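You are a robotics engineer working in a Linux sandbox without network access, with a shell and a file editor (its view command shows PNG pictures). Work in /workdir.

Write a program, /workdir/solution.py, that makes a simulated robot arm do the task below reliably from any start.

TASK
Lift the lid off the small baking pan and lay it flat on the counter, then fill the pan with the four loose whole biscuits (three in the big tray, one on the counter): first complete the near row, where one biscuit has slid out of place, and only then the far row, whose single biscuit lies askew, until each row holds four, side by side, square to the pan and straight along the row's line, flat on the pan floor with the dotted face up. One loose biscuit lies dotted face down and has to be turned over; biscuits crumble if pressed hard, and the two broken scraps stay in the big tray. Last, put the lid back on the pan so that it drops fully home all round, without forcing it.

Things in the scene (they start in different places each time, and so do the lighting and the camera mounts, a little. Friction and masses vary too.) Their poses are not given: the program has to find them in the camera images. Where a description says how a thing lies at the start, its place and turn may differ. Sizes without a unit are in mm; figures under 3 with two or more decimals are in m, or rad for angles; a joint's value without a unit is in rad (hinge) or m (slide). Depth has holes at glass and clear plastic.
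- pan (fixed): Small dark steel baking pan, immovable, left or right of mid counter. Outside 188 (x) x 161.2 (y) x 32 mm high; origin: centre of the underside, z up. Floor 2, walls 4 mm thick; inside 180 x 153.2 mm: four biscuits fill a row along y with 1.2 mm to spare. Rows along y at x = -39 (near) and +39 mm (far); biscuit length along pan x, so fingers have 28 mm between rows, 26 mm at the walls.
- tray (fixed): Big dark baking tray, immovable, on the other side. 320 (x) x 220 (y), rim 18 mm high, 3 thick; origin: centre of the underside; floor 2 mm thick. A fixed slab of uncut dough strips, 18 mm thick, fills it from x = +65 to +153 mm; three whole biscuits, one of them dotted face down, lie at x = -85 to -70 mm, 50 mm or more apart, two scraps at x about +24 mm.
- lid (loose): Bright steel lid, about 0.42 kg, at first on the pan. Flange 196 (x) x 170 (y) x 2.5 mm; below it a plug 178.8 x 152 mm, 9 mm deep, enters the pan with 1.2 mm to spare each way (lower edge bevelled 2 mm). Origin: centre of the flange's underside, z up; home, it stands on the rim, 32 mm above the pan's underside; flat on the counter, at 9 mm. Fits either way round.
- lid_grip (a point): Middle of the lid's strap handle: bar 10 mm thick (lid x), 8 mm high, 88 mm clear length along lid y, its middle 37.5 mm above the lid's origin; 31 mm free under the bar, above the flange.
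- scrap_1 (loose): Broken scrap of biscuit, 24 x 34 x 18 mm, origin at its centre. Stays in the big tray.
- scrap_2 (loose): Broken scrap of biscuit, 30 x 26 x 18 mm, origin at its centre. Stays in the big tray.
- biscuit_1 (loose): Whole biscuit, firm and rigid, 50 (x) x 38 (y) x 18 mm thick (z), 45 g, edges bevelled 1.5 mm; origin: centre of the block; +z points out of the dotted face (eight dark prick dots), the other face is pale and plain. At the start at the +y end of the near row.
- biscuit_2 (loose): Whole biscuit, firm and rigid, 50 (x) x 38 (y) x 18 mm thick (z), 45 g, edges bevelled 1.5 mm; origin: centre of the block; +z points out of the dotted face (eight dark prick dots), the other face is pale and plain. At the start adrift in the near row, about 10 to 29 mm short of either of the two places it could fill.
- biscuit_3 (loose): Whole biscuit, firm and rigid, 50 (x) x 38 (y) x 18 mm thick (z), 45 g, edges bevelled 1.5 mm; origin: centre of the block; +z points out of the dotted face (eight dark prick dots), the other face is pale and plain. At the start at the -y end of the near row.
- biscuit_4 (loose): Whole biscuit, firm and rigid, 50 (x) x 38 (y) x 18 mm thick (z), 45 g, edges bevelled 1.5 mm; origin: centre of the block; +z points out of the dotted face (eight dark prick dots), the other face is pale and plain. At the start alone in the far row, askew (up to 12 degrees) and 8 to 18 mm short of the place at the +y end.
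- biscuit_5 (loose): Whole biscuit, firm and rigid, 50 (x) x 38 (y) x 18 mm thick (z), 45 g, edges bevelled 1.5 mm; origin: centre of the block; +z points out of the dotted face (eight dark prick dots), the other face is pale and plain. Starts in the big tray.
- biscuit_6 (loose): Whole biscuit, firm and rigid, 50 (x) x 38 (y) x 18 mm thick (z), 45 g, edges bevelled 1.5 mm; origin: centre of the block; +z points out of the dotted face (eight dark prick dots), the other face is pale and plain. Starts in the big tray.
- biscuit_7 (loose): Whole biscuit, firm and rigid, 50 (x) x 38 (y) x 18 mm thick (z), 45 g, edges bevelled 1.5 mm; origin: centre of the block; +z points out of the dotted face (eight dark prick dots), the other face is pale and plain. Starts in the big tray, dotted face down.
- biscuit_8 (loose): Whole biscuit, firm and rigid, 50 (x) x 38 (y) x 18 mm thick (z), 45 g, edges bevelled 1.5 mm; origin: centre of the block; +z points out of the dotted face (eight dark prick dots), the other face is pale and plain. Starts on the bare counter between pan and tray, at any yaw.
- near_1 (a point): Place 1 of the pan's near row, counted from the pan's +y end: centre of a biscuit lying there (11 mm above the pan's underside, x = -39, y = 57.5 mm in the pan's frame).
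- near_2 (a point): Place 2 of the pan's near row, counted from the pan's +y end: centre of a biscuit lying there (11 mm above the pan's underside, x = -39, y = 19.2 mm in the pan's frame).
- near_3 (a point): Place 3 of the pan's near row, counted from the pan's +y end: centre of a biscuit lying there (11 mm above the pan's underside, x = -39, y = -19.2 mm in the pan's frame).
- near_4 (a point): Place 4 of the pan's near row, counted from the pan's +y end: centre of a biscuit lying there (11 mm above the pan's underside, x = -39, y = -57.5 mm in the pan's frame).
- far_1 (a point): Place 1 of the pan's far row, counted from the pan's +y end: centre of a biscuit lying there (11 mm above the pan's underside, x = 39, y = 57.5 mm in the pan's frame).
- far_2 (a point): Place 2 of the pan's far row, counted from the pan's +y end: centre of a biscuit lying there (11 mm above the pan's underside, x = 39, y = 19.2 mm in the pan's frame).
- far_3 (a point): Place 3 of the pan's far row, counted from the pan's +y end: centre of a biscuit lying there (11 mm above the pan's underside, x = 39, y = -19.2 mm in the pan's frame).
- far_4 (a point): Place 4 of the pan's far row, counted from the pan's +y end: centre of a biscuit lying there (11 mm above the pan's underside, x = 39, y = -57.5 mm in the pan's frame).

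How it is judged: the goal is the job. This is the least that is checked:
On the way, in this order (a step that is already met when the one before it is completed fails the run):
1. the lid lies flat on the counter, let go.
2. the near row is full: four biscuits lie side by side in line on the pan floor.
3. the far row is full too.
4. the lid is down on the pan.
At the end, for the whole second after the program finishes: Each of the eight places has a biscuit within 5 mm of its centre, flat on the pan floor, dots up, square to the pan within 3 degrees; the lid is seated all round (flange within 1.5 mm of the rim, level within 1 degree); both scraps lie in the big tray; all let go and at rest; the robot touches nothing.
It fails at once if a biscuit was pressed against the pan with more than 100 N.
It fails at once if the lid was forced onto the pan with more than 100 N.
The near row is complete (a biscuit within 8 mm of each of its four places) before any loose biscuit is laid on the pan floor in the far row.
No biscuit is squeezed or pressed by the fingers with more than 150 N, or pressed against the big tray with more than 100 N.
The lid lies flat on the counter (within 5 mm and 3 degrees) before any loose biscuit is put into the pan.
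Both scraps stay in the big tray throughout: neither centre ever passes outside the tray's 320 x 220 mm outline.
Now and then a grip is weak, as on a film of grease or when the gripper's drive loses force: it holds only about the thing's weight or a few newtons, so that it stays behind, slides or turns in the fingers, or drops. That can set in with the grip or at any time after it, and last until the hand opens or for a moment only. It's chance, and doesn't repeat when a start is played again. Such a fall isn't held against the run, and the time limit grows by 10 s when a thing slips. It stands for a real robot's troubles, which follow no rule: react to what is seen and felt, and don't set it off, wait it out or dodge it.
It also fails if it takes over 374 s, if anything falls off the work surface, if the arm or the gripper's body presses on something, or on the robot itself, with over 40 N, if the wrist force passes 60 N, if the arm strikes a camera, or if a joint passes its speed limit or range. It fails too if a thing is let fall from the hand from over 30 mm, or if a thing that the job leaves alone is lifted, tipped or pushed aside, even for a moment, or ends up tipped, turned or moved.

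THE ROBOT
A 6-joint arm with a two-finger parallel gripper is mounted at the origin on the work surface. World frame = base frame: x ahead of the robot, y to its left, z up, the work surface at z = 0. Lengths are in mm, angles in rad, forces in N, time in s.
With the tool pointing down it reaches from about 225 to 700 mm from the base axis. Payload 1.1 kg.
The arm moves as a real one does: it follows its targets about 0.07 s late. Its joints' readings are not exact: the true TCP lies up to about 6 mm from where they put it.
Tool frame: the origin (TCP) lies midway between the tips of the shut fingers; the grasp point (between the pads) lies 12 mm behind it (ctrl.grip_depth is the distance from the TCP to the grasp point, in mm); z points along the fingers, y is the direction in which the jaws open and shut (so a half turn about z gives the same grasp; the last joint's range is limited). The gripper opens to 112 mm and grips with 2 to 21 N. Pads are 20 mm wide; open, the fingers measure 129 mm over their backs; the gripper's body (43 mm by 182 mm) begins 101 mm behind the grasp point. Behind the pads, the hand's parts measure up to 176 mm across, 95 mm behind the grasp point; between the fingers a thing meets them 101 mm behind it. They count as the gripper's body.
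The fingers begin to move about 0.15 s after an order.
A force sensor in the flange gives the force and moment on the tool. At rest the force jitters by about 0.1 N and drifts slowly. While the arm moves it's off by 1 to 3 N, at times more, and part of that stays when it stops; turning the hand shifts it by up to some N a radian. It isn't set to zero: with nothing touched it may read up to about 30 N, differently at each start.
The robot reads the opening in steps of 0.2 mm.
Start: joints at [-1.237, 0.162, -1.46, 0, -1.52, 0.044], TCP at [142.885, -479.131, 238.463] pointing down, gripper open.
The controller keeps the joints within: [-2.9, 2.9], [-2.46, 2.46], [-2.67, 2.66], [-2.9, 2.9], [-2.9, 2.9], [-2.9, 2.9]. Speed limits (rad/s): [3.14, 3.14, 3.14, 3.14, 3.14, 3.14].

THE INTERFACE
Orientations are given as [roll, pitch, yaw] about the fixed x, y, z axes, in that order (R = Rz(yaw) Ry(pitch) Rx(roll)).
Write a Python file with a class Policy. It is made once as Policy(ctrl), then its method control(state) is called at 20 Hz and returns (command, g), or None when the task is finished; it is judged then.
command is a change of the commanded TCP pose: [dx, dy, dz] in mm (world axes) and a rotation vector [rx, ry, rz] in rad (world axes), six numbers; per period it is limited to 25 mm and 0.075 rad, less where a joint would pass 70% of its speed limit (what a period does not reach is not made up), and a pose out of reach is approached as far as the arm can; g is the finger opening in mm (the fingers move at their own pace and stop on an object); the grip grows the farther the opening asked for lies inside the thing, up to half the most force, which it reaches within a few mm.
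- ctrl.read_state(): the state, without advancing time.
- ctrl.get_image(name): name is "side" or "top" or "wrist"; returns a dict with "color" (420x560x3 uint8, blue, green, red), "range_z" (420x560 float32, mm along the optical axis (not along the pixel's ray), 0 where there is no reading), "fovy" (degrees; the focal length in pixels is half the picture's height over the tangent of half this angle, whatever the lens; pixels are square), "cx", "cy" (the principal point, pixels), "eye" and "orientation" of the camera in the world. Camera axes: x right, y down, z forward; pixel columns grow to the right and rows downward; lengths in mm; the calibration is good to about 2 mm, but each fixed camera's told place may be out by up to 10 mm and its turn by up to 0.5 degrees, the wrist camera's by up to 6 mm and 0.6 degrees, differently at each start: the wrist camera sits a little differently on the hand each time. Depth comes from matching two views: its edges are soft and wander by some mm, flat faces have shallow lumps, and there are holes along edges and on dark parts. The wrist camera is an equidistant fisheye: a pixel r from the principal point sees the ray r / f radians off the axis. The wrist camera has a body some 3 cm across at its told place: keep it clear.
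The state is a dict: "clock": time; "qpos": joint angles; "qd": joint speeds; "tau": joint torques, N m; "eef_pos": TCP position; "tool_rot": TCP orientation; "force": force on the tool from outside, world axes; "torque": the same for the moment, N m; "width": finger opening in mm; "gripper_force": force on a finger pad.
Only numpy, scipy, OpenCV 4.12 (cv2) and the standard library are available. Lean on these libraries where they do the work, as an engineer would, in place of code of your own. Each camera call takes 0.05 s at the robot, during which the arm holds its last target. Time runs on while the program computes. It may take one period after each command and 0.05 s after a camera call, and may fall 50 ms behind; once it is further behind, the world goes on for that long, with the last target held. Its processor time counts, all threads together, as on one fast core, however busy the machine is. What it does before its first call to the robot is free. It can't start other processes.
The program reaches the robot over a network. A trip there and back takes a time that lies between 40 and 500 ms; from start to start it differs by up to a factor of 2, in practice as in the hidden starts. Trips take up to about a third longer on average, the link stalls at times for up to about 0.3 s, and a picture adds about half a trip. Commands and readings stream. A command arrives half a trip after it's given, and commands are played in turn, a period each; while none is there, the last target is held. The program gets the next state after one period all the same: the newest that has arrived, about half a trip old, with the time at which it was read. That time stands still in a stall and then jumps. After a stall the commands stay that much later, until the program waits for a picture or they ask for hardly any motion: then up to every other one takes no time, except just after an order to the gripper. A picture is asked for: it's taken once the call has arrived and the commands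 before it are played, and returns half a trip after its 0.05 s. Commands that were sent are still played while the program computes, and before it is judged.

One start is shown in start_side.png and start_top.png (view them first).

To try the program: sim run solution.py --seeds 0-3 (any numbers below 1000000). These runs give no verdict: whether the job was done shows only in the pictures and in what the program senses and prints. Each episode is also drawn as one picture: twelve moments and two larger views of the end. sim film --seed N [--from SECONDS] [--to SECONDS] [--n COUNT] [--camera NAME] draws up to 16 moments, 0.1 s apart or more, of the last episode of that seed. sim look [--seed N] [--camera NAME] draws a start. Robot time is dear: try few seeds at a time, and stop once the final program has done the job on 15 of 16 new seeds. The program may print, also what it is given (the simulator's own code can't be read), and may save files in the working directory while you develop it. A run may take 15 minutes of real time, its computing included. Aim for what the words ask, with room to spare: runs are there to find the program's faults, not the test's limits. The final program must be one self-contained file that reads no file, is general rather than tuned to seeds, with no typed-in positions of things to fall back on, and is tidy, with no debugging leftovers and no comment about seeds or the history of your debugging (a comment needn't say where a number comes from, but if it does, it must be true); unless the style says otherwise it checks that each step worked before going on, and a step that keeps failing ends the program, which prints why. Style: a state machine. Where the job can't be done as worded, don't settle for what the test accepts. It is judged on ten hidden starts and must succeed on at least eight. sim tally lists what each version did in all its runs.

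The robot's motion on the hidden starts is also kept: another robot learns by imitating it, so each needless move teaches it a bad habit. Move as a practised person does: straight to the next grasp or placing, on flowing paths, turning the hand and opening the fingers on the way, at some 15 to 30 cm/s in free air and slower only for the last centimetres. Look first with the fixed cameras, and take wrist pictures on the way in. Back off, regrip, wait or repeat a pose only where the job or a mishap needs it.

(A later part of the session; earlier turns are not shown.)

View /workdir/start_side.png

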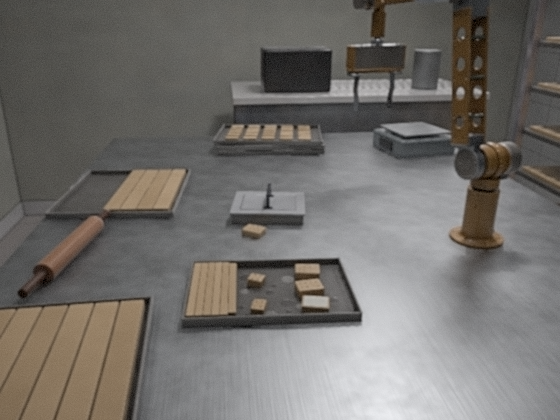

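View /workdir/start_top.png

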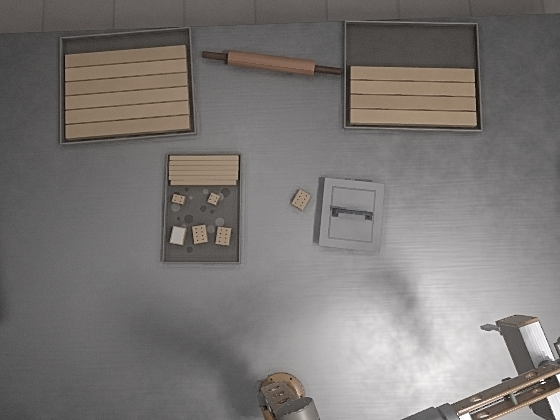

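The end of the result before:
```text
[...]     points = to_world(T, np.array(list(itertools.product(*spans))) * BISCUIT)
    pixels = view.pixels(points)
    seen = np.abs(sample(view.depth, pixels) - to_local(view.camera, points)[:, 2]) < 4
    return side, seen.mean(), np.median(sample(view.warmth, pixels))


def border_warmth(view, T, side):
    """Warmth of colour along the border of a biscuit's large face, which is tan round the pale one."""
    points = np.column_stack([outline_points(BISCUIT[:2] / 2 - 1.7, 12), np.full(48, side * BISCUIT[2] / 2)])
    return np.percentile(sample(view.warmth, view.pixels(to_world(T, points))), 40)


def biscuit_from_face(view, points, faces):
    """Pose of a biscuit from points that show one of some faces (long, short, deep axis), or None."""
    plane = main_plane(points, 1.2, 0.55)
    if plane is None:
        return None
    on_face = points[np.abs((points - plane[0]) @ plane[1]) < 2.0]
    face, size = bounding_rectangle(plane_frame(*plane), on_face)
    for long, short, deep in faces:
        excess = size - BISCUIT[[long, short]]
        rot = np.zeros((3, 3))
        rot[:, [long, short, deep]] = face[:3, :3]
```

View /workdir/pics/part_0_101.png

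```bash
cd /workdir && sed -n 620,1130p solution.py
```

```bash
cd /workdir && sed -n 1130,1600p solution.py; cat dev/hook.py
```

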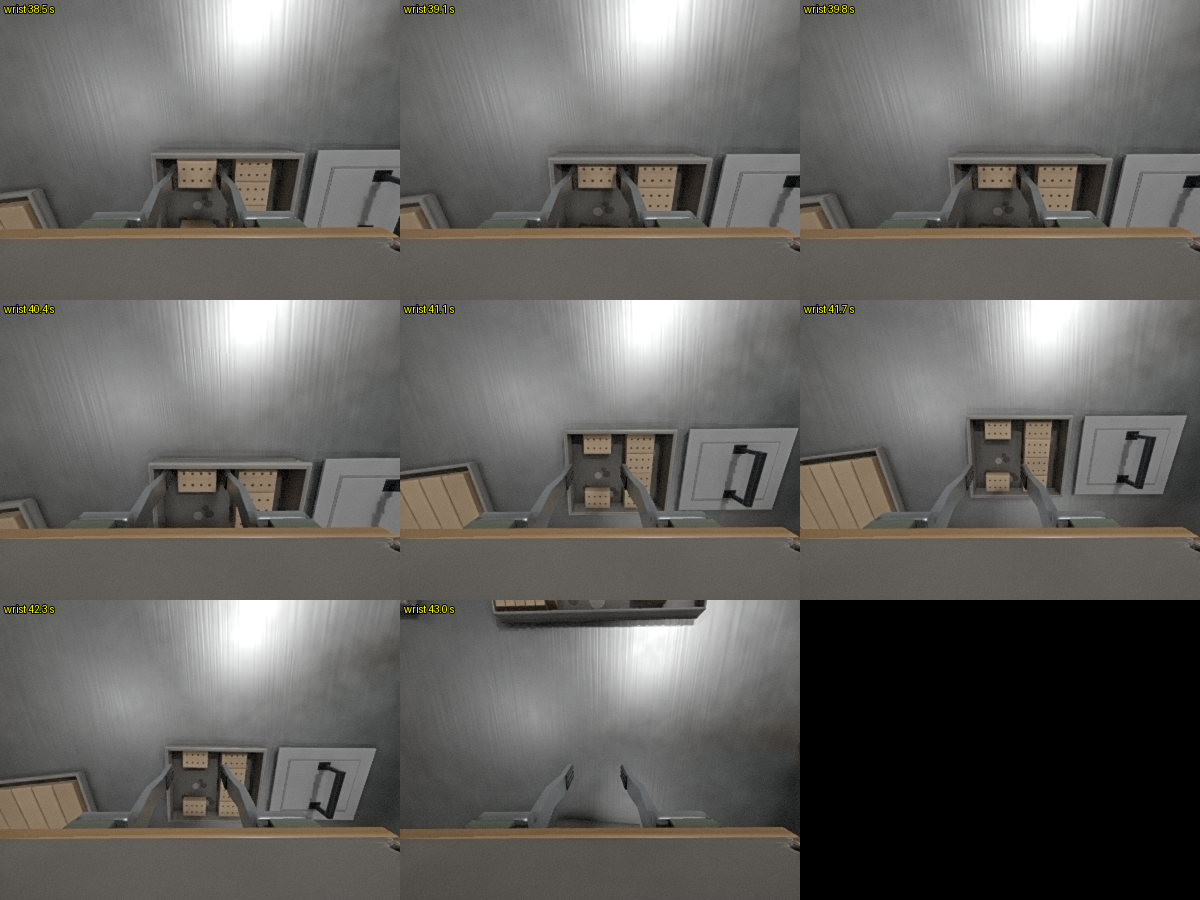

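```text
        rot[:, [long, short, deep]] = face[:3, :3]
        rot[:, 0] *= np.linalg.det(rot)
        T = pose(rot, face[:3, 3] - face[:3, 2] * BISCUIT[deep] / 2)
        if excess.min() < -7 or excess.max() > 7 or T[2, 3] - half_height(rot) < -5:
            continue
        if face_looks(view, T, deep)[1] < 0.85 or view.facing(*plane) < 0.55:
            continue
        side, _, warmth = face_looks(view, T, 2)
        if deep != 2 or warmth < min(0.13, border_warmth(view, T, side) - 0.04):
            return T @ pose(spin([np.pi, 0, 0])) if (side > 0) == (warmth < 0.14) else T
    return None


def find_biscuits(view):
    """Poses of the whole biscuits in a wrist view; z points out of the dotted face."""
    raised = view.raised()
    faces = raised & (view.tan | view.bright(0.8))      # glare washes out the tan
    found = find_dotted(view, faces)
    pale = morph(raised & ~view.tan & view.bright(0.45) & view.smooth(), cv2.MORPH_OPEN, 11)
    back, sides = [(0, 1, 2)], [(0, 2, 1), (1, 2, 0)]
    searches = ((morph(pale, cv2.MORPH_DILATE, 15), back), (faces & (view.warmth > 0.1), sides), (view.tan, sides))
    for mask, shown in searches:
        for region in blobs(mask & raised, 500):
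            points = view.points[region][::2].astype(float)
            for T in found:
                points = points[(np.abs(to_local(T, points)) > BISCUIT / 2 + 4).any(1)]
            T = biscuit_from_face(view, points, shown) if 200 < len(points) < 8000 else None
            if T is not None and all(np.linalg.norm(T[:3, 3] - other[:3, 3]) > 16 for other in found):
                found.append(T)
    return found


# ---------------------------------------------------------------- the scene

class Biscuit:
    def __init__(self, T, exact=True):
        self.T, self.exact = T, exact

    @property
    def centre(self):
        return self.T[:3, 3]


class Scene:
    """Where things were last seen."""

    def __init__(self, view):
        self.lid = spot_lid(view)
        if self.lid is None:
            raise GiveUp("the top camera does not show the lid on the pan")
        poses = spot_biscuits(view, self.lid)
        self.tray = spot_tray(view, poses)
        if self.tray is None:
            raise GiveUp("the top camera does not show the big tray")
        self.pan = flat_pose(*self.lid[:2, 3], 0, yaw_of(self.lid))
        self.biscuits = [Biscuit(T, exact=False) for T in poses]
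        self.lid_home = None
        self.top_error = np.zeros(3)
        self.bare = view.points[::2, ::2][(view.valid & (np.abs(view.height) < 7))[::2, ::2]].astype(float)

    def anchor(self, lid):
        """Take the pan's pose from a close view of its lid; shift the top camera's findings along."""
        shift = np.r_[lid[:2, 3] - self.pan[:2, 3], 0]
        self.pan = flat_pose(*lid[:2, 3], 0, yaw_of(facing_like(lid, self.pan)))
        self.lid_home = moved(self.pan, PAN_HEIGHT * UP)
        self.top_error = shift
        self.tray = moved(self.tray, shift)
        self.bare += shift
        for biscuit in self.biscuits:
            if not biscuit.exact:
                biscuit.T = moved(biscuit.T, shift)

    def floor_height(self, points):
        in_tray = outside_by(self.tray, TRAY_HALF, points)
        doubtful = (np.abs(in_tray) < 20) | (outside_by(self.pan, PAN_HALF, points) < 20)
        return np.where(doubtful, np.nan, FLOOR * (in_tray < 0))

    def update(self, view, poses):
        """Put what a wrist view shows in place of what was remembered, unless it is seen from afar."""
        def same(T, biscuit):
            return np.linalg.norm(T[:3, 3] - biscuit.centre) < (17 if biscuit.exact else 27)

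        def afar(point):
            return np.linalg.norm((point - view.tool[:3, 3])[:2]) > 150

        def stale(biscuit):
            gone = not afar(biscuit.centre) and view.sees_through(biscuit.centre + 5 * UP)
            return gone or any(same(T, biscuit) for T in poses)

        poses = [T for T in poses if not self.inside_lid(T[:3, 3])
                 and not (afar(T[:3, 3]) and any(b.exact and same(T, b) for b in self.biscuits))]
        self.register(poses)
        for T, biscuit in itertools.product(poses, self.biscuits):
            if biscuit.exact and same(T, biscuit) and abs(T[2, 2]) < 0.5 and T[:3, 2] @ biscuit.T[:3, 2] < -0.7:
                T[:3, 1:3] *= -1            # an upright face is hard to read: keep what was known
        self.biscuits = [b for b in self.biscuits if not stale(b)] + [Biscuit(T) for T in poses]

    def register(self, poses):
        """Shift the pan onto the placed biscuits in a view: the arm's readings err a little each time."""
        errors, count = [], 0
        for T, x, (place, y) in itertools.product(poses, ROWS_X, enumerate(PLACES_Y)):
            error = (T[:3, 3] - to_world(self.lid_home, np.array([x, y, 0])))[:2]
            if np.linalg.norm(error) < 3.5 and T[2, 3] < 13:
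                errors += [error] * (2 if place in (0, 3) else 1)       # those at a wall count double
                count += 1
        if count >= 2:
            shift = np.r_[self.lid_home[:2, 3] + np.median(errors, 0) - self.pan[:2, 3], 0]
            self.pan = moved(self.pan, shift)
            for biscuit in filter(self.in_pan, self.biscuits):
                biscuit.T = moved(biscuit.T, shift)

    def inside_lid(self, point):
        return outside_by(self.lid, LID_HALF, point) < 0 and to_local(self.lid, point)[2] < LID_FLANGE

    def lid_is_home(self):
        lid = np.linalg.inv(self.lid_home) @ self.lid
        return np.hypot(*lid[:2, 3]) < 4 and abs(lid[2, 3]) < 1.2 and tilt_of(lid) < np.radians(0.9)

    def lid_reaches_biscuits(self):
        """Whether the lid lies so askew that it dips into the pan as far as the biscuits."""
        edges = ((LID_HALF, 0.0), (PAN_HALF - 4.6, -LID_PLUG))
        points = np.vstack([np.column_stack([outline_points(half, 20), np.full(80, z)]) for half, z in edges])
        points = to_world(self.lid, points)
        return bool((points[outside_by(self.pan, PAN_HALF, points) < -4, 2] < FLOOR + BISCUIT[2] + 1).any())

    def lid_is_parked(self):
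        clear = outside_by(self.pan, PAN_HALF, self.lid[:3, 3]) > LID_HALF[1]
        return clear and abs(self.lid[2, 3] - LID_PLUG) < 2 and tilt_of(self.lid) < np.radians(1.5)

    def nearest(self, point, within):
        close = [b for b in self.biscuits if b.exact and np.linalg.norm(b.centre - point) < within]
        return min(close, key=lambda b: np.linalg.norm(b.centre - point), default=None)

    def in_pan(self, biscuit):
        return outside_by(self.pan, PAN_HALF, biscuit.centre) < 12

    def lying(self, biscuit):
        """(row, x off the row's line, y, yaw) of a biscuit lying dots up in a row, else None."""
        T = np.linalg.inv(self.pan) @ biscuit.T
        row = int(T[0, 3] > 0)
        x, yaw = T[0, 3] - ROWS_X[row], wrap(yaw_of(T), np.pi)
        flat = tilt_of(T) < np.radians(4.5) and T[2, 3] < FLOOR + BISCUIT[2] / 2 + 1.8
        if biscuit.exact and flat and abs(x) < 14 and abs(T[1, 3]) < PAN_INNER_Y and abs(yaw) < 0.45:
            return row, x, T[1, 3], yaw
        return None

    def along_row(self, biscuit):
        return to_local(self.pan, biscuit.centre)[1]

    def row(self, row):
        """The biscuit in each filled place of a row, and the row's other biscuits.

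        A place only counts as filled if the row is unbroken from there to an end wall.
        """
        filled, adrift = {}, []
        for biscuit in self.biscuits:
            lying = self.lying(biscuit)
            if lying and lying[0] == row:
                _, x, y, yaw = lying
                place = int(np.abs(np.subtract(PLACES_Y, y)).argmin())
                if abs(x) < 2.5 and abs(y - PLACES_Y[place]) < 2.5 and abs(yaw) < np.radians(2):
                    filled[place] = biscuit
                else:
                    adrift.append(biscuit)
        empty = [place for place in range(4) if place not in filled]
        adrift += [filled.pop(place) for place in list(filled) if empty and empty[0] < place < empty[-1]]
        return filled, adrift

    def stops(self, row):
        """The y of a row's placed biscuits by place, with the end walls as places -1 and 4."""
        wall = PAN_INNER_Y + BISCUIT[1] / 2
        return {-1: wall, 4: -wall} | {place: self.along_row(b) for place, b in self.row(row)[0].items()}

    def slackest(self, row):
        """For a row of three: the place whose biscuit is least snug, and whether it narrows the gap."""
        y = self.stops(row)
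        gap, = set(range(4)) - set(y)
        slack = {p: abs(y[p] - y[p - 1 if p < gap else p + 1]) - BISCUIT[1] for p in range(4) if p != gap}
        place = max(slack, key=slack.get)
        return place, slack[place] > 1.3 or y[gap - 1] - y[gap + 1] - 2 * BISCUIT[1] < -0.5

    def seat(self, row, place):
        """The poses in which a biscuit enters a place and in which it is let go.

        The last of a row goes in midway between its neighbours. The others go in with some
        room and are then pushed snugly towards the end wall on whose side the row is unbroken.
        """
        y = self.stops(row)
        y.pop(place, None)
        if len(y) == 5:
            entry = final = (y[place - 1] + y[place + 1]) / 2
        else:
            side, between = (1, place) if all(p in y for p in range(place)) else (-1, 3 - place)
            snug = side * (PAN_INNER_Y - BISCUIT[1] * (between + 0.5))
            entry, final = snug - side * 3.0, snug + side * 1.2
        return [self.pan @ pose(None, (ROWS_X[row], at, FLOOR + BISCUIT[2] / 2)) for at in (entry, final)]

    def summary(self):
        """The worst errors of the placed biscuits and of the lid, as last seen."""
        errors = [(np.hypot(x, y - PLACES_Y[place]), abs(np.degrees(yaw)))
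                  for row in (0, 1) for place, biscuit in self.row(row)[0].items()
                  for _, x, y, yaw in [self.lying(biscuit)]]
        off, askew = np.max(errors, axis=0)
        return (f"{len(errors)} biscuits lie within {off:.1f} mm and {askew:.1f} deg of their places; the lid is "
                f"{self.lid[2, 3] - PAN_HEIGHT:.1f} mm above the rim, tilted {np.degrees(tilt_of(self.lid)):.1f} deg.")

    def pan_rim(self):
        """Points along the pan's rim, which is too dark for reliable depth."""
        rim = np.vstack([outline_points(PAN_HALF - inset, 80) for inset in (0.5, 3.5)])
        return to_world(self.pan, np.column_stack([rim, np.full(len(rim), PAN_HEIGHT)]))

    def free_spots(self, half, radii):
        """Counter points where a rectangle square to the pan has room, nearest to the pan first."""
        cell, n = 10.0, 90
        grid = to_world(self.pan, np.dstack([*(cell * np.mgrid[-n:n + 1, -n:n + 1]), np.zeros((2 * n + 1,) * 2)]))
        index = np.round(to_local(self.pan, self.bare)[:, :2] / cell).astype(int) + n
        free = np.zeros(grid.shape[:2], bool)
        free[tuple(index[(np.abs(index - n) <= n).all(1)].T)] = True
        free = ndimage.binary_closing(free)
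        free &= outside_by(self.tray, TRAY_HALF, grid) > 8
        free &= (outside_by(self.pan, LID_HALF, grid) > 0) & (outside_by(self.lid, LID_HALF, grid) > 0)
        for biscuit in self.biscuits:
            free &= np.linalg.norm((grid - biscuit.centre)[..., :2], axis=-1) > 34
        free = ndimage.minimum_filter(free, 2 * np.round(np.asarray(half) / cell).astype(int) + 1)
        radius = np.linalg.norm(grid, axis=-1)
        spots = grid[free & (radius > radii[0]) & (radius < radii[1])]
        return spots[np.argsort(np.linalg.norm(spots - self.pan[:3, 3], axis=1))]

    def lid_spot(self):
        """A pose for the lid on the counter, near the pan and off the way to the tray."""
        spots = self.free_spots(LID_HALF + 25, (290, 620))
        spots = spots[segment_distance(spots, self.pan[:3, 3], self.tray[:3, 3]) > 150]
        if not len(spots):
            raise GiveUp("there is no room on the counter for the lid")
        return pose(self.pan[:3, :3], spots[0] + LID_PLUG * UP)

    def biscuit_spot(self, near):
        """A point on the counter with room to lay a biscuit down and turn it over."""
        spots = self.free_spots((60, 70), (400, 560))
        if not len(spots):
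            spots = self.free_spots((50, 50), (330, 620))
        if not len(spots):
            raise GiveUp("there is no room on the counter to lay a biscuit down")
        return spots[np.linalg.norm(spots - near, axis=1).argmin()]


# ---------------------------------------------------------------- grasps

class Grasp:
    """A tool pose on a biscuit, and the pose to lay it down in if it can't go to the pan yet."""

    def __init__(self, tool, size, opening, lay_down=None):
        self.tool, self.size, self.opening, self.lay_down = tool, size, opening, lay_down
        self.careful = False                # little room or an unsure hold: go in and down slowly


def fingertip_height(tool, opening):
    spread = np.array([FINGER_HALF_WIDTH, opening / 2 + FINGER_THICKNESS])
    return tool[2, 3] - np.abs(tool[2, :2]) @ spread


def finger_hits(tool, opening, obstacles):
    """How many obstacle points, taken as solid below, are in the way of the open fingers."""
    hits = np.zeros(len(obstacles), bool)
    for depth in range(0, 36, 5):
        points = obstacles - depth * UP
        x, y, z = to_local(tool, points).T
        outward = np.abs(y) - opening / 2
        thickness = FINGER_THICKNESS + np.clip(-z - 33, 0, 10)
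        hits |= (np.abs(x) < FINGER_HALF_WIDTH + 1) & (outward > -1) & (outward < thickness + 1) & (z < 1)
    return hits.sum()


def grasp_pose(T, jaw, approach, opening, shift, lay_down):
    """Tool pose on a biscuit, as deep as the surface under it allows, now and when laid down."""
    rot = np.column_stack([np.cross(jaw, approach), jaw, approach])
    for depth in np.arange(5.0, -12.0, -0.5):
        tool = pose(rot, T[:3, 3] + depth * approach + shift * rot[:, 0])
        ends = [T] if lay_down is None else [T, lay_down]
        if all(fingertip_height(end @ np.linalg.inv(T) @ tool, opening) > end[2, 3] - half_height(end) + 2.2
               for end in ends):
            break
    return tool


def grasp_options(T, scene):
    """Ways to take a biscuit, best kind first: lists of (jaw axis, approach, pose to lay it down in)."""
    rot, centre = T[:3, :3], T[:3, 3]
    rest = settled(rot)
    level_axes = [k for k in range(3) if abs(rot[2, k]) < 0.65]

    def straight_down(k):
        return -unit(UP - rot[:, k] * rot[2, k])

    def on_spot(end, k):
        spot = scene.biscuit_spot(centre)
        turn = wrap(np.arctan2(spot[1], spot[0]) - np.arctan2(end[1, k], end[0, k]), np.pi)
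        return pose(spin(UP * turn) @ end, spot + half_height(end) * UP)

    if rest[2, 2] > 0.5:
        if 0 in level_axes:
            yield [(0, -rot[:, 2] if tilt_of(T) > 0.08 else -UP, None)]
            if abs(rot[2, 1]) < 0.33:
                yield [(0, straight_down(0), None)]
    else:
        k = 0 if abs(rest[2, 0]) < 0.5 else 1
        turns = [(-spin(rest[:, k] * angle / -2) @ UP, spin(rest[:, k] * angle) @ rest)
                 for angle in (np.pi / 2, -np.pi / 2)]
        turns = [(rot @ rest.T @ approach, end) for approach, end in turns if end[2, 2] > rest[2, 2] + 0.5]
        support = centre[2] - half_height(rest)
        if support < FLOOR + 2.5 and np.abs(rot[2]).max() > 0.99 and outside_by(scene.pan, PAN_HALF, centre) > 0:
            floor = FLOOR * (outside_by(scene.tray, TRAY_HALF, centre) < 0)
            yield [(k, approach, pose(end, (*centre[:2], floor + half_height(end)))) for approach, end in turns]
        yield [(k, approach, on_spot(end, k)) for approach, end in turns]
    for k in level_axes:
        if abs(rest[2, k]) < 0.5:
            yield [(k, straight_down(k), on_spot(rest, 0 if abs(rest[2, 0]) < 0.5 else 1))]


def choose_grasp(T, scene, obstacles, hand):
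    """The best grasp with room for the fingers, or else the one with least in its way."""
    obstacles = obstacles[np.linalg.norm(obstacles - T[:3, 3], axis=1) < 90]
    obstacles = obstacles[(np.abs(to_local(T, obstacles)) > BISCUIT / 2 + 3.5).any(1)]
    fallback = (np.inf, None)
    for options in grasp_options(T, scene):
        for margin, shift in ((14, 0), (8, 0), (8, 6), (8, -6)):
            choices = []
            for (k, approach, lay_down), sign in itertools.product(options, (1, -1)):
                opening = BISCUIT[k] + margin
                jaw = unit(sign * (T[:3, k] - approach * (approach @ T[:3, k])))
                tool = grasp_pose(T, jaw, approach, opening, shift, lay_down)
                ends = [tool] if lay_down is None else [tool, lay_down @ np.linalg.inv(T) @ tool]
                if not all(reachable(end) for end in ends):
                    continue
                hits = sum(finger_hits(end, opening, obstacles) for end in ends)
                if lay_down is not None:
                    hits += (np.abs(to_local(lay_down, obstacles)) < BISCUIT / 2 + 3).all(1).sum()
                camera_below = ends[-1][2, 0] < -0.3
                cost = abs(hand_vector(tool)[3] - hand[3]) + camera_below
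                choices.append((hits if hits > 3 else 0, cost, Grasp(tool, BISCUIT[k], opening, lay_down)))
            if choices:
                hits, _, grasp = min(choices, key=lambda choice: choice[:2])
                grasp.careful = hits > 0 or margin < 14
                if hits == 0:
                    return grasp
                if hits < fallback[0]:
                    fallback = (hits, grasp)
    return fallback[1]


def steps(start, end, speed):
    """Increments, one per period, of a smooth move from one hand vector to another."""
    change = end - start
    distance = np.linalg.norm(change[:3])
    turning = max(abs(change[3]) / YAW_RATE, np.linalg.norm(change[4:]) / TILT_RATE)
    cruise = max(distance / speed, np.sqrt(distance / ACCELERATION), turning, np.sqrt(turning / 3))
    if turning > 0.2:
        path = [joints(hand_pose(hand)) for hand in np.linspace(start, end, 7)]
        rates = [6 * np.abs(wrap(b - a)).max() for a, b in itertools.pairwise(path) if a is not None and b is not None]
        cruise = max(cruise, max(rates, default=0) / JOINT_RATE)
    n = max(1, int(np.ceil(cruise / PERIOD)))
    ramp = min(n, 9 if speed > NEAR or turning > 0.2 else 4)
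    profile = np.convolve(np.convolve(np.ones(n), np.ones(ramp)), [1, 1])
    return np.outer(profile / profile.sum(), change)


# ---------------------------------------------------------------- the state machine

class Policy:
    """Each state is a generator of robot commands that returns the next state.

    survey -> grip_lid -> park_lid -> inspect_pan -> plan
    plan -> grip_biscuit -> (slide | insert) -> check_place -> plan
    plan -> grip_biscuit -> lay_down -> plan (twice for the biscuit that lies face down)
    plan -> grip_lid -> close_pan -> withdraw
    A lost biscuit leads to search, a lost lid back to grip_lid.
    """

    def __init__(self, ctrl):
        self.ctrl = ctrl
        self.state = None
        self.command = START_HAND.copy()    # commanded hand vector, in the robot's own heights
        self.opening = 112.0
        self.counter_z = 0.0                # the counter's height in the robot's readings
        self.lens = self.told_mount = self.mount = None
        self.scene = self.view = None
        self.seen = []                      # biscuit poses in the latest view, if still current
        self.lid_seen = False
        self.lid_nudge = np.zeros(3)        # where the rim pushed the lid when it caught
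        self.far_begun = self.pan_full = False
        self.biscuit = self.grasp = self.place = None
        self.sliding = False
        self.catches = 0                    # times in a row that a biscuit caught on its way in
        self.held = None                    # pose of the held thing in the tool frame
        self.held_size = 0.0
        self.lost_at = None
        self.tries = {}
        self.most_placed = 0
        self.machine = self.run()

    def control(self, state):
        self.state = state
        return next(self.machine, None)

    def run(self):
        step = self.survey
        try:
            while step is not None:
                step = yield from step()
            print(f"Done. {self.scene.summary()}")
        except GiveUp as reason:
            print(f"Gave up in {step.__name__}: {reason}")

    def count(self, what, limit=MAX_TRIES):
        self.tries[what] = self.tries.get(what, 0) + 1
        if self.tries[what] > limit:
            raise GiveUp(f"{what} ({self.tries[what]} times)")

    def mishap(self, what):
        print(f"{self.state['clock']:.1f} s: {what}")
        self.count(what)

    # Moving and sensing

    @property
    def hand(self):
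        return self.command - [0, 0, self.counter_z, 0, 0, 0]

    @property
    def tool(self):
        return hand_pose(self.hand)

    def measured_tool(self):
        return pose(euler(self.state["tool_rot"]), self.state["eef_pos"])

    def send(self, change):
        before = hand_pose(self.command)
        self.command = self.command + change
        turn = Rotation.from_matrix(hand_pose(self.command)[:3, :3] @ before[:3, :3].T).as_rotvec()
        yield np.r_[change[:3], turn], self.opening

    def hold(self, periods):
        for _ in range(periods):
            yield from self.send(np.zeros(6))

    def grip_lost(self):
        """Whether the fingers have shut past the held thing. Notes where it was last held."""
        if self.held is None:
            return False
        if self.state["width"] < self.held_size - 2:
            return True
        self.lost_at = moved(self.measured_tool(), -self.counter_z * UP) @ self.held
        return False

    def move(self, *legs, guard=np.inf, opening=None):
        """Flow through legs (tool pose, speed, periods of overlap with the leg before).

        A new opening is ordered once the fingers are above the pan's rim.
        Stops and returns False if the held thing is lost or the force changes by more than guard.
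        """
        path, start = np.zeros((0, 6)), self.hand
        for target, speed, overlap in legs:
            end = hand_vector(target)
            leg = steps(start, end, speed)
            first = max(len(path) - min(overlap, len(leg)), 0)
            path = np.vstack([path, np.zeros((first + len(leg) - len(path), 6))])
            path[first:] += leg
            start = end
        rest_force, pressed = self.state["force"], 0
        self.seen, self.lid_seen = [], False
        for change in path:
            if self.grip_lost():
                for share in (0.8, 0.6, 0.4, 0.2):
                    yield from self.send(share * change * [1, 1, change[2] > 0, 1, 1, 1])
                return False
            pressed = pressed + 1 if np.linalg.norm(self.state["force"] - rest_force) > guard else 0
            if pressed > 1:
                return False
            if opening is not None and self.hand[2] > PAN_HEIGHT + 5:
                self.opening = opening
            yield from self.send(change)
        return True

    def route(self, target, clear_z=CARRY_Z):
        """Legs that rise clear of things and cross over to a pose above them."""
        here = self.tool
        far = np.linalg.norm((target - here)[:2, 3]) > 12 or abs(hand_vector(target)[3] - self.hand[3]) > 0.15
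        if not far:
            return [(target, FAST, 0)]
        handle = to_world(self.scene.lid, np.array([[0, y, 42.0] for y in (-45, 0, 45)]))
        if segment_distance(handle, here[:3, 3], target[:3, 3]).min() < 55:
            clear_z = max(clear_z, handle[:, 2].max() + 16)
        legs = []
        if here[2, 3] < clear_z - 3:
            legs.append((moved(here, (clear_z - here[2, 3]) * UP), FAST, 0))
        above = moved(target, max(clear_z - target[2, 3], 0) * UP)
        legs.append((above, FAST, 4))
        if above[2, 3] > target[2, 3]:
            legs.append((target, FAST, 4))
        return legs

    def tool_for(self, *tools):
        """Of some tool poses, the reachable one that needs the least turning."""
        tools = [T for T in tools if reachable(T)]
        if not tools:
            raise GiveUp("the thing is out of reach")
        return min(tools, key=lambda T: abs(hand_vector(T)[3] - self.hand[3]))

    def tool_above(self, T, z, back=0.0):
        """A downward tool pose with the jaws along T's x axis, set back from the camera's side."""
        tools = [hand_pose([*T[:2, 3], z, yaw_of(T) + side * np.pi / 2, 0, 0]) for side in (-1, 1)]
```

```text
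        tools = [hand_pose([*T[:2, 3], z, yaw_of(T) + side * np.pi / 2, 0, 0]) for side in (-1, 1)]
        return self.tool_for(*(tool @ pose(None, (-back, 0, 0)) for tool in tools))

    def tool_placing(self, T):
        """The tool pose that puts the held thing at a pose, either way round."""
        return self.tool_for(*(goal @ np.linalg.inv(self.held) for goal in (T, half_turned(T))))

    def look(self):
        """Take a wrist picture, and from it the counter's height."""
        yield from self.hold(2)
        picture = self.ctrl.get_image("wrist")
        self.state = self.ctrl.read_state()
        tool = pose(euler(picture["orientation"]), picture["eye"]) @ np.linalg.inv(self.told_mount)
        if np.linalg.norm(tool[:3, 3] - self.command[:3]) > 12:
            yield from self.resync()
        tool = moved(tool, -self.counter_z * UP)
        self.view = View(picture, self.lens, tool @ self.mount, tool, self.state["width"])
        self.counter_z += self.view.level(tool[:3, 3], 9, self.scene.floor_height)

    def look_for_biscuits(self):
        """Update the scene from a wrist picture. Returns the held biscuit's pose in the tool frame."""
        yield from self.look()
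        self.seen, in_hand = find_biscuits(self.view), None
        if self.held is not None and not self.grip_lost():
            for i, T in enumerate(self.seen):
                if np.linalg.norm(T[:3, 3] - self.view.tool[:3, 3]) < 24:
                    in_hand = np.linalg.inv(self.view.tool) @ self.seen.pop(i)
                    break
        self.scene.update(self.view, self.seen)
        return in_hand

    def look_for_lid(self):
        """Update the lid's pose from a wrist picture. Returns whether it was found."""
        yield from self.look()
        holding = self.held is not None and not self.grip_lost()
        lid = find_lid(self.view, self.view.tool @ self.held if holding else self.scene.lid)
        self.lid_seen = lid is not None
        if self.lid_seen:
            self.scene.lid = lid
            if holding:
                self.held = np.linalg.inv(self.view.tool) @ lid
        return self.lid_seen

    def resync(self):
        """If the controller cut a move short, go on from where the arm is."""
        yield from self.hold(12)
        if np.linalg.norm(self.state["eef_pos"] - self.command[:3]) > 8:
            self.command = hand_vector(self.measured_tool())

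    def touch_down(self, *legs):
        """Lower the held thing along some legs. Returns whether it got there unhindered."""
        rest_force = self.state["force"]
        if not (yield from self.move(*legs, guard=BUMP_FORCE)):
            return False
        for waited in range(20):            # the readings come late
            if self.grip_lost() or (self.state["force"] - rest_force)[2] > BUMP_FORCE:
                return False
            close = np.linalg.norm(self.state["eef_pos"] - self.command[:3]) < 5
            if waited >= 4 and close and np.abs(self.state["qd"]).max() < 0.02:
                break
            yield from self.hold(1)
        return True

    def close_on(self, size):
        """Shut the fingers. Returns whether they hold something of the expected size."""
        self.opening, self.held_size = size - SQUEEZE, size
        widths = []
        for _ in range(30):
            yield from self.hold(1)
            widths.append(self.state["width"])
            stopped = len(widths) > 3 and (self.state["gripper_force"] > 1 or np.ptp(widths[-4:]) < 0.3)
            if widths[-1] < size - 2 or (stopped and widths[-1] < size + 1.5):
                break
        yield from self.hold(1)
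        return -2 < self.state["width"] - size < 3

    def let_go(self, opening):
        self.opening, self.held = opening, None
        yield from self.hold(5)

    def back_off(self, height):
        yield from self.move((moved(self.tool, height * UP), NEAR, 0))

    # States

    def survey(self):
        """Find the layout with the top camera and calibrate the wrist camera."""
        top = self.ctrl.get_image("top")
        picture = self.ctrl.get_image("wrist")
        tool = self.measured_tool()
        self.lens = Lens(picture, True)
        self.told_mount = np.linalg.inv(tool) @ pose(euler(picture["orientation"]), picture["eye"])
        self.mount = calibrate_mount(picture, self.lens, self.told_mount, tool, self.opening)
        self.scene = Scene(top_view(top))
        yield from ()
        return self.grip_lid

    def grip_lid(self):
        """Look at the lid on the way in and take it by the handle."""
        scene = self.scene
        if not self.lid_seen:
            extra = 25 * self.tries.get("the lid is not where it was expected", 0)
            above = self.tool_above(scene.lid, scene.lid[2, 3] + 75 + 2 * extra, back=extra)
            yield from self.move(*self.route(above), opening=LID_OPENING)
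            if not (yield from self.look_for_lid()):
                self.mishap("the lid is not where it was expected")
                return self.grip_lid
        if scene.lid_home is None:
            scene.anchor(scene.lid)
        if self.pan_full and scene.lid_is_home():
            return self.withdraw
        lid = scene.lid
        tool = self.tool_for(*(lid @ hand_pose([0, 0, LID_GRIP_Z, side * np.pi / 2, 0, 0]) for side in (-1, 1)))
        over = tool @ pose(None, (0, 0, -26))
        legs = [(over, FAST, 0), (tool, NEAR, 3)] if self.hand[2] > over[2, 3] else [(tool, NEAR, 0)]
        if not (yield from self.move(*legs, guard=BUMP_FORCE)) or not (yield from self.close_on(LID_BAR)):
            self.mishap("the fingers missed the lid's handle")
            yield from self.let_go(LID_OPENING)
            yield from self.back_off(40)
            return self.grip_lid
        self.held, self.lost_at = np.linalg.inv(tool) @ lid, lid
        if scene.lid_reaches_biscuits():
            self.pan_full = False           # they have to be looked at again
        return self.close_pan if self.pan_full else self.park_lid

    def legs_over(self, goal):
        """Legs that lift the lid clear of the pan's rim and bring it level over a goal."""
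        lid = self.tool @ self.held
        sag = np.abs(lid[2, :2]) @ LID_HALF
        high = PAN_HEIGHT + LID_PLUG + 15
        return [(moved(self.tool, max(high + sag - lid[2, 3], 0) * UP), NEAR, 0),
                (self.tool_placing(moved(goal, (high - goal[2, 3]) * UP)), LADEN, 3)]

    def lid_lost(self):
        self.mishap("the lid slipped from the fingers")
        lid = self.lost_at
        self.scene.lid = flat_pose(*lid[:2, 3], PAN_HEIGHT, yaw_of(lid))
        self.held = None
        yield from self.move(*self.route(self.tool_above(self.scene.lid, 150, back=30), 100), opening=LID_OPENING)
        yield from self.look_for_lid()
        return self.inspect_pan if self.lid_seen and not self.pan_full and self.scene.lid_is_parked() else self.grip_lid

    def park_lid(self):
        """Lay the lid flat on a free part of the counter."""
        self.scene.lid = self.scene.lid_home
        goal = self.scene.lid_spot()
        yield from self.touch_down(*self.legs_over(goal), (self.tool_placing(moved(goal, 16 * UP)), NEAR, 5),
                                   (self.tool_placing(goal), SLOW, 2))
        if self.grip_lost():
            return self.lid_lost
        if (self.tool @ self.held)[2, 3] > goal[2, 3] + 12:
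            self.mishap("the lid met something on its way down")
            yield from self.back_off(20)
            yield from self.look_for_lid()
            return self.park_lid
        self.scene.lid = goal
        yield from self.let_go(LID_OPENING)
        if not (yield from self.look_for_lid()) or not self.scene.lid_is_parked():
            self.mishap("the lid does not lie flat on the counter")
            return self.grip_lid
        return self.inspect_pan

    def inspect_pan(self):
        """Look into the pan from where the fingers hide none of it."""
        near_row = self.scene.pan @ pose(None, (ROWS_X[0] / 2, 0, 0))
        yield from self.move(*self.route(self.tool_above(near_row, 85, back=58)), opening=BISCUIT_OPENING)
        yield from self.look_for_biscuits()
        return self.plan

    def plan(self):
        """Go on to the next biscuit, or to the lid once both rows are full."""
        yield from ()
        placed = sum(len(self.scene.row(row)[0]) for row in (0, 1))
        if placed > self.most_placed:
            self.most_placed, self.tries = placed, {}
        if placed == 8:
            self.pan_full = True
            return self.grip_lid
        self.far_begun |= len(self.scene.row(0)[0]) == 4
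        self.count("handled biscuits without filling a place", 14)
        self.biscuit, self.place, self.sliding = self.next_job()
        return self.search if self.biscuit is None else self.grip_biscuit

    def next_job(self):
        """(biscuit, place, whether to slide it): the near row first, and in a row what is adrift first."""
        scene = self.scene
        row = 0 if len(scene.row(0)[0]) < 4 else 1
        filled, adrift = scene.row(row)
        empty = [place for place in (0, 3, 1, 2) if place not in filled]
        astray = [b for b in scene.biscuits if scene.in_pan(b) and not scene.lying(b)]
        if row == 0 and not self.far_begun:     # one that fell into the far row is too early there
            far_filled, far_adrift = scene.row(1)
            astray += sorted([*far_filled.values(), *far_adrift], key=scene.along_row)[:-1]
        loose = [b for b in scene.biscuits if not scene.in_pan(b) and np.linalg.norm(b.centre) < 720]
        if not empty:
            return None, None, False
        if astray:
            return max(astray, key=lambda b: b.centre[2]), (row, empty[0]), False
        if adrift:
            biscuit, place = min(itertools.product(adrift, (min(empty), max(empty))),
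                                 key=lambda pair: abs(scene.along_row(pair[0]) - PLACES_Y[pair[1]]))
            return biscuit, (row, place), True
        if self.gap_too_narrow(row):
            place = scene.slackest(row)[0]
            return filled[place], (row, place), True
        best = min(loose, key=lambda b: (b.T[2, 2] < 0.7, np.linalg.norm(b.centre - self.hand[:3])), default=None)
        return best, (row, empty[0]), False

    def gap_too_narrow(self, row):
        """Whether a row of three has to be closed up before the last biscuit can go in."""
        if len(self.scene.row(row)[0]) != 3:
            return False
        return self.catches >= 2 or (self.scene.slackest(row)[1] and self.tries.get("slid a biscuit", 0) < 3)

    def straddles(self, T):
        """Whether the open fingers are round a biscuit, along one of its axes."""
        local = np.linalg.inv(self.tool) @ T
        return np.linalg.norm(local[:3, 3]) < 14 and np.abs(local[1, :3]).max() > 0.98

    def grip_biscuit(self):
        """Look at the chosen biscuit on the way in and take it as its pose demands."""
        scene, biscuit = self.scene, self.biscuit
        in_view = any(T is biscuit.T for T in self.seen)
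        close = np.linalg.norm((biscuit.centre - self.hand[:3])[:2]) < 100 and self.hand[2] > CARRY_Z - 5
        if not (in_view and (close or self.straddles(biscuit.T))):
            lie = biscuit.T if abs(biscuit.T[2, 0]) < 0.7 else biscuit.T[:, [1, 2, 0, 3]]
            above = self.tool_above(lie, biscuit.centre[2] + 48, back=5)
            yield from self.move(*self.route(above), opening=BISCUIT_OPENING)
            yield from self.look_for_biscuits()
            found = scene.nearest(biscuit.centre, 30)
            if found is None or not any(T is found.T for T in self.seen):
                self.mishap("a biscuit is not where it was expected")
                scene.biscuits = [b for b in scene.biscuits if b is not biscuit]
                self.lost_at = biscuit.T
                return self.search
            if self.next_job() != (found, self.place, self.sliding):
                return self.plan
            biscuit = found

        obstacles = np.vstack([self.view.obstacles(), scene.pan_rim()])
        grasp = self.grasp = choose_grasp(biscuit.T, scene, obstacles, self.hand)
        if grasp is None:
            raise GiveUp("a biscuit lies out of reach")
        in_place = self.straddles(biscuit.T) and self.tool[:3, 1] @ grasp.tool[:3, 1] > 0.98
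        if not in_place and self.hand[2] < CARRY_Z - 5:
            self.seen = []                  # the fingers have to come in anew from above
            return self.grip_biscuit
        self.opening = grasp.opening
        if in_place:
            legs = [(grasp.tool, NEAR, 0)]
            if self.tool[:3, 2] @ grasp.tool[:3, 2] < 0.9:
                legs = [(T, NEAR, 4) for T in (moved(self.tool, 4 * UP), moved(grasp.tool, 4 * UP), grasp.tool)]
        else:
            top = biscuit.centre[2] + half_height(biscuit.T)
            if outside_by(scene.pan, PAN_HALF, biscuit.centre) < 70:
                top = max(top, PAN_HEIGHT)
            above = moved(grasp.tool, (top + 8 - fingertip_height(grasp.tool, grasp.opening)) * UP)
            legs = self.route(above, clear_z=above[2, 3]) + [(grasp.tool, CREEP if grasp.careful else NEAR, 3)]
        if grasp.careful:
            yield from self.move(*legs[:-1])
            yield from self.hold(4)
            legs = legs[-1:]
        reached = yield from self.move(*legs, guard=BUMP_FORCE * (0.7 if grasp.careful else 1.5))
        if not reached or not (yield from self.close_on(grasp.size)):
            self.mishap("the fingers did not close on the biscuit")
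            self.opening = grasp.opening
            yield from self.hold(4 * reached)
            yield from self.back_off(50)
            yield from self.look_for_biscuits()
            return self.plan

        scene.biscuits.remove(biscuit)
        self.biscuit, self.lost_at = biscuit, biscuit.T
        self.held = np.linalg.inv(grasp.tool) @ biscuit.T
        if grasp.lay_down is not None:
            return self.lay_down
        return self.slide if self.sliding else self.insert

    def biscuit_lost(self):
        self.mishap("a biscuit slipped from the fingers")
        self.held = None
        if self.hand[2] < CARRY_Z - 10:
            yield from self.back_off(CARRY_Z - self.hand[2])
        return self.search

    def legs_to_seat(self, final):
        """Legs that push the held biscuit along the row just off the floor and then set it down."""
        return [(self.tool_placing(moved(final, HOVER * UP)), SLOW / 2, 3), (self.tool_placing(final), SLOW / 2, 0)]

    def check_place(self):
        """Let go of the biscuit in the pan and look whether it fills its place."""
        expected = self.tool @ self.held
        self.catches = 0
        yield from self.let_go(BISCUIT_OPENING)
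        yield from self.look_for_biscuits()
        if self.scene.nearest(expected[:3, 3], 25) is None:
            self.mishap("a biscuit is not to be seen after letting go")
            return self.search
        row, place = self.place
        if place not in self.scene.row(row)[0]:
            self.mishap("a biscuit does not lie true in its place")
        return self.plan

    def slide(self):
        """Slide a biscuit that is adrift in its row into its place, squaring it on the way."""
        entry, final = self.scene.seat(*self.place)
        self.held = self.squared(self.held)
        self.count("slid a biscuit", 8)
        legs = [(moved(self.tool, HOVER * UP), SLOW, 0)]
        if abs(self.scene.along_row(self.biscuit) - PLACES_Y[self.place[1]]) > 4:
            legs.append((self.tool_placing(moved(entry, HOVER * UP)), 2 * SLOW, 3))
        yield from self.move(*legs, *self.legs_to_seat(final), guard=BUMP_FORCE)
        return self.biscuit_lost if self.grip_lost() else self.check_place

    @staticmethod
    def squared(held):
        """A held biscuit's pose without the measuring noise that the flat pads rule out."""
        rot = spin(swing(held[:3, 0], np.array([0, np.sign(held[1, 0]), 0.0]))) @ held[:3, :3]
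        if -rot[2, 2] > np.cos(np.radians(3)):
            rot = spin(swing(rot[:, 2], -UP)) @ rot
        return pose(rot, held[:3, 3] * [1, 0, 1])

    def insert(self):
        """Carry the biscuit over its place, look how it sits in the hand, and lower it in."""
        clear = PAN_HEIGHT + 10 - FLOOR
        entry, _ = self.scene.seat(*self.place)
        if not (yield from self.move(*self.route(self.tool_placing(moved(entry, clear * UP)), CARRY_Z - 4))):
            return self.biscuit_lost
        held = yield from self.look_for_biscuits()
        if self.grip_lost():
            return self.biscuit_lost
        if held is not None:
            self.held = self.squared(held)
        row, place = self.place
        filled, adrift = self.scene.row(row)
        sits_well = held is not None and -held[2, 2] > np.cos(0.4) and abs(held[0, 3]) < 8 and held[2, 3] > -10
        blocked = place in filled or any(abs(self.scene.along_row(b) - PLACES_Y[place]) < 42 for b in adrift)
        if not sits_well or blocked or self.gap_too_narrow(row):
            self.mishap("a biscuit cannot go in yet and is laid aside")
            rest = settled((self.tool @ self.held)[:3, :3])
            self.grasp.lay_down = pose(rest, self.scene.biscuit_spot(self.hand[:3]) + half_height(rest) * UP)
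            self.grasp.careful = True
            return self.lay_down

        entry, final = self.scene.seat(row, place)
        if len(filled) == 3:
            legs = [(self.tool_placing(final), SLOW, 0)]
        else:
            legs = [(self.tool_placing(moved(entry, HOVER * UP)), 1.5 * SLOW, 0), *self.legs_to_seat(final)]
        if (yield from self.touch_down(*legs)):
            return self.check_place
        if self.grip_lost():
            return self.biscuit_lost
        self.mishap("a biscuit caught on its way in")
        self.catches += 1
        return self.insert

    def lay_down(self):
        """Lay the biscuit down outside the pan, mostly a quarter turn nearer to dots up."""
        goal = self.grasp.lay_down
        tool = goal @ np.linalg.inv(self.held)
        if np.linalg.norm((tool - self.tool)[:2, 3]) < 15:
            lift = np.linalg.norm(BISCUIT[:2] if abs(self.held[1, 0]) < 0.5 else BISCUIT[1:]) / 2 + FLOOR + 5
            start = self.tool @ self.held
            legs = [(moved(self.tool, max(lift - start[2, 3], 0) * UP), NEAR, 0),
                    (moved(tool, max(lift - goal[2, 3], 3) * UP), NEAR, 4)]
        else:
            legs = self.route(moved(tool, 20 * UP), CARRY_Z + 15)
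        if not (yield from self.move(*legs)):
            return self.biscuit_lost
        yield from self.touch_down((tool, CREEP if self.grasp.careful else 2 * SLOW, 0))
        if self.grip_lost():
            return self.biscuit_lost
        yield from self.let_go(self.grasp.size + 14)
        self.scene.biscuits.append(Biscuit(goal))
        yield from self.look_for_biscuits()
        if self.scene.nearest(goal[:3, 3], 30) is None:
            self.mishap("a biscuit is not to be seen after letting go")
            return self.search
        return self.plan

    def search(self):
        """Look for a missing biscuit where it was last held, in the pan, in the tray, then from the top."""
        scene = self.scene
        self.count("searched for a biscuit", 8)
        spots = [T[:3, 3] for T in (self.lost_at, scene.pan, scene.tray @ pose(None, (-60, 0, 0))) if T is not None]
        self.lost_at = None
        for spot in spots:
            above = self.tool_above(pose(scene.pan[:3, :3], spot), 105, back=50)
            yield from self.move(*self.route(above), opening=BISCUIT_OPENING)
            yield from self.look_for_biscuits()
            if len(scene.biscuits) >= 8:
                return self.plan
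        yield from self.move(*self.route(hand_pose(START_HAND)))
        for T in spot_biscuits(top_view(self.ctrl.get_image("top")), moved(scene.lid, -scene.top_error)):
            biscuit = Biscuit(moved(T, scene.top_error), exact=False)
            known = any(np.linalg.norm(b.centre - biscuit.centre) < 30 for b in scene.biscuits)
            if not known and not scene.in_pan(biscuit):
                scene.biscuits.append(biscuit)
        return self.plan

    def close_pan(self):
        """Lower the lid into the pan, let go, and look whether it is home."""
        home = moved(self.scene.lid_home, self.lid_nudge)
        if (yield from self.move(*self.legs_over(home))):
            yield from self.look_for_lid()
        if self.grip_lost():
            return self.lid_lost
        hanging = self.state["force"]
        seated = yield from self.touch_down((self.tool_placing(home), SLOW * 0.6, 0))
        if self.grip_lost():
            return self.lid_lost
        push = self.state["force"] - hanging
        if not seated or (self.state["eef_pos"][2] > self.command[2] + 3 and push[2] > 6):
            self.mishap("the lid caught on the rim")
            self.lid_nudge = self.lid_nudge / 2 + unit(push * [1, 1, 0])
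            return self.close_pan
        self.scene.lid = home
        yield from self.let_go(LID_OPENING)
        if not (yield from self.look_for_lid()) or not self.scene.lid_is_home():
            self.mishap("the lid is not home")
            return self.grip_lid
        return self.withdraw

    def withdraw(self):
        """Lift the open hand clear of the handle."""
        yield from self.back_off(max(PAN_HEIGHT + 70 - self.hand[2], 0))
        yield from self.hold(2)
        return None

# ---- dev hook
import pickle as _pk, time as _tm, traceback as _tb
np.set_printoptions(precision=2,suppress=True,linewidth=200)
_P=Policy
class _Ctrl:
    def __init__(s,c,o): s.c=c;s.o=o
    def get_image(s,n):
        im=s.c.get_image(n); s.o._im.append(dict(name=n,im=im,k=len(s.o._log),step=s.o._step)); return im
    def read_state(s): return s.c.read_state()
class Policy(_P):
    def __init__(s,c):
        s._im=[];s._log=[];s._step='';s._cpu=0
        super().__init__(_Ctrl(c,s))
    def run(s):
        step=s.survey
        try:
            while step is not None:
                s._step=step.__name__
                if VERBOSE: print('%.1f'%s.state['clock'],s._step,s.place if 'plan'!=s._step else '')
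                step=yield from step()
            print('DONE')
        except GiveUp as r: print('GAVE UP',s._step,r)
        except Exception: print(_tb.format_exc())
    def look(s):
        yield from super().look()
        v=s.view;s._im[-1].update(camera=v.camera,tool=v.tool,width=v.width,t=s.state['clock'],lid=s.scene.lid,held=s.held,cz=s.counter_z,pan=s.scene.pan,tray=s.scene.tray)
    def look_for_lid(s):
        r=yield from super().look_for_lid()
        L=np.linalg.inv(s.scene.pan)@s.scene.lid
        if VERBOSE or s._step=='close_pan': print('    lid',r,L[:3,3],'yaw %.2f tilt %.2f cz %.2f'%(np.degrees(yaw_of(L)),np.degrees(tilt_of(L)),s.counter_z))
        return r
    def _rows(s):
        o=[]
        for b in s.scene.biscuits:
            L=np.linalg.inv(s.scene.pan)@b.T
            o.append((L[0,3]>0,L[1,3],('(%.1f %.1f %.1f y%.1f t%.1f)'%(*L[:3,3],np.degrees(wrap(yaw_of(L),np.pi)),np.degrees(tilt_of(L)))+('' if any(T is b.T for T in s.seen) else '*')) if b.exact else '(~%.0f %.0f)'%tuple(L[:2,3])))
        return ' '.join(x[2] for x in sorted(o))
    def look_for_biscuits(s):
        r=yield from super().look_for_biscuits()
        if VERBOSE: print('    cz %.2f'%s.counter_z,s._rows(),'' if r is None else 'HELD %s tilt %.1f yaw %.1f'%(r[:3,3],180-np.degrees(tilt_of(r)),np.degrees(wrap(yaw_of(r)-np.pi/2,np.pi))))
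        return r
    def withdraw(s):
        print('FINAL',s._rows()); return (yield from super().withdraw())
    def control(s,st):
        r=super().control(st)
        s._log.append((dict(st),s.command.copy(),s.opening,s._step))
        if r is None:
            fn='/workdir/data/run_%d.pkl'%int(abs(s._log[0][0]['force'][0])*10)
            print(fn);_pk.dump((s._log,s._im,s.mount),open(fn,'wb'))
        return r
```

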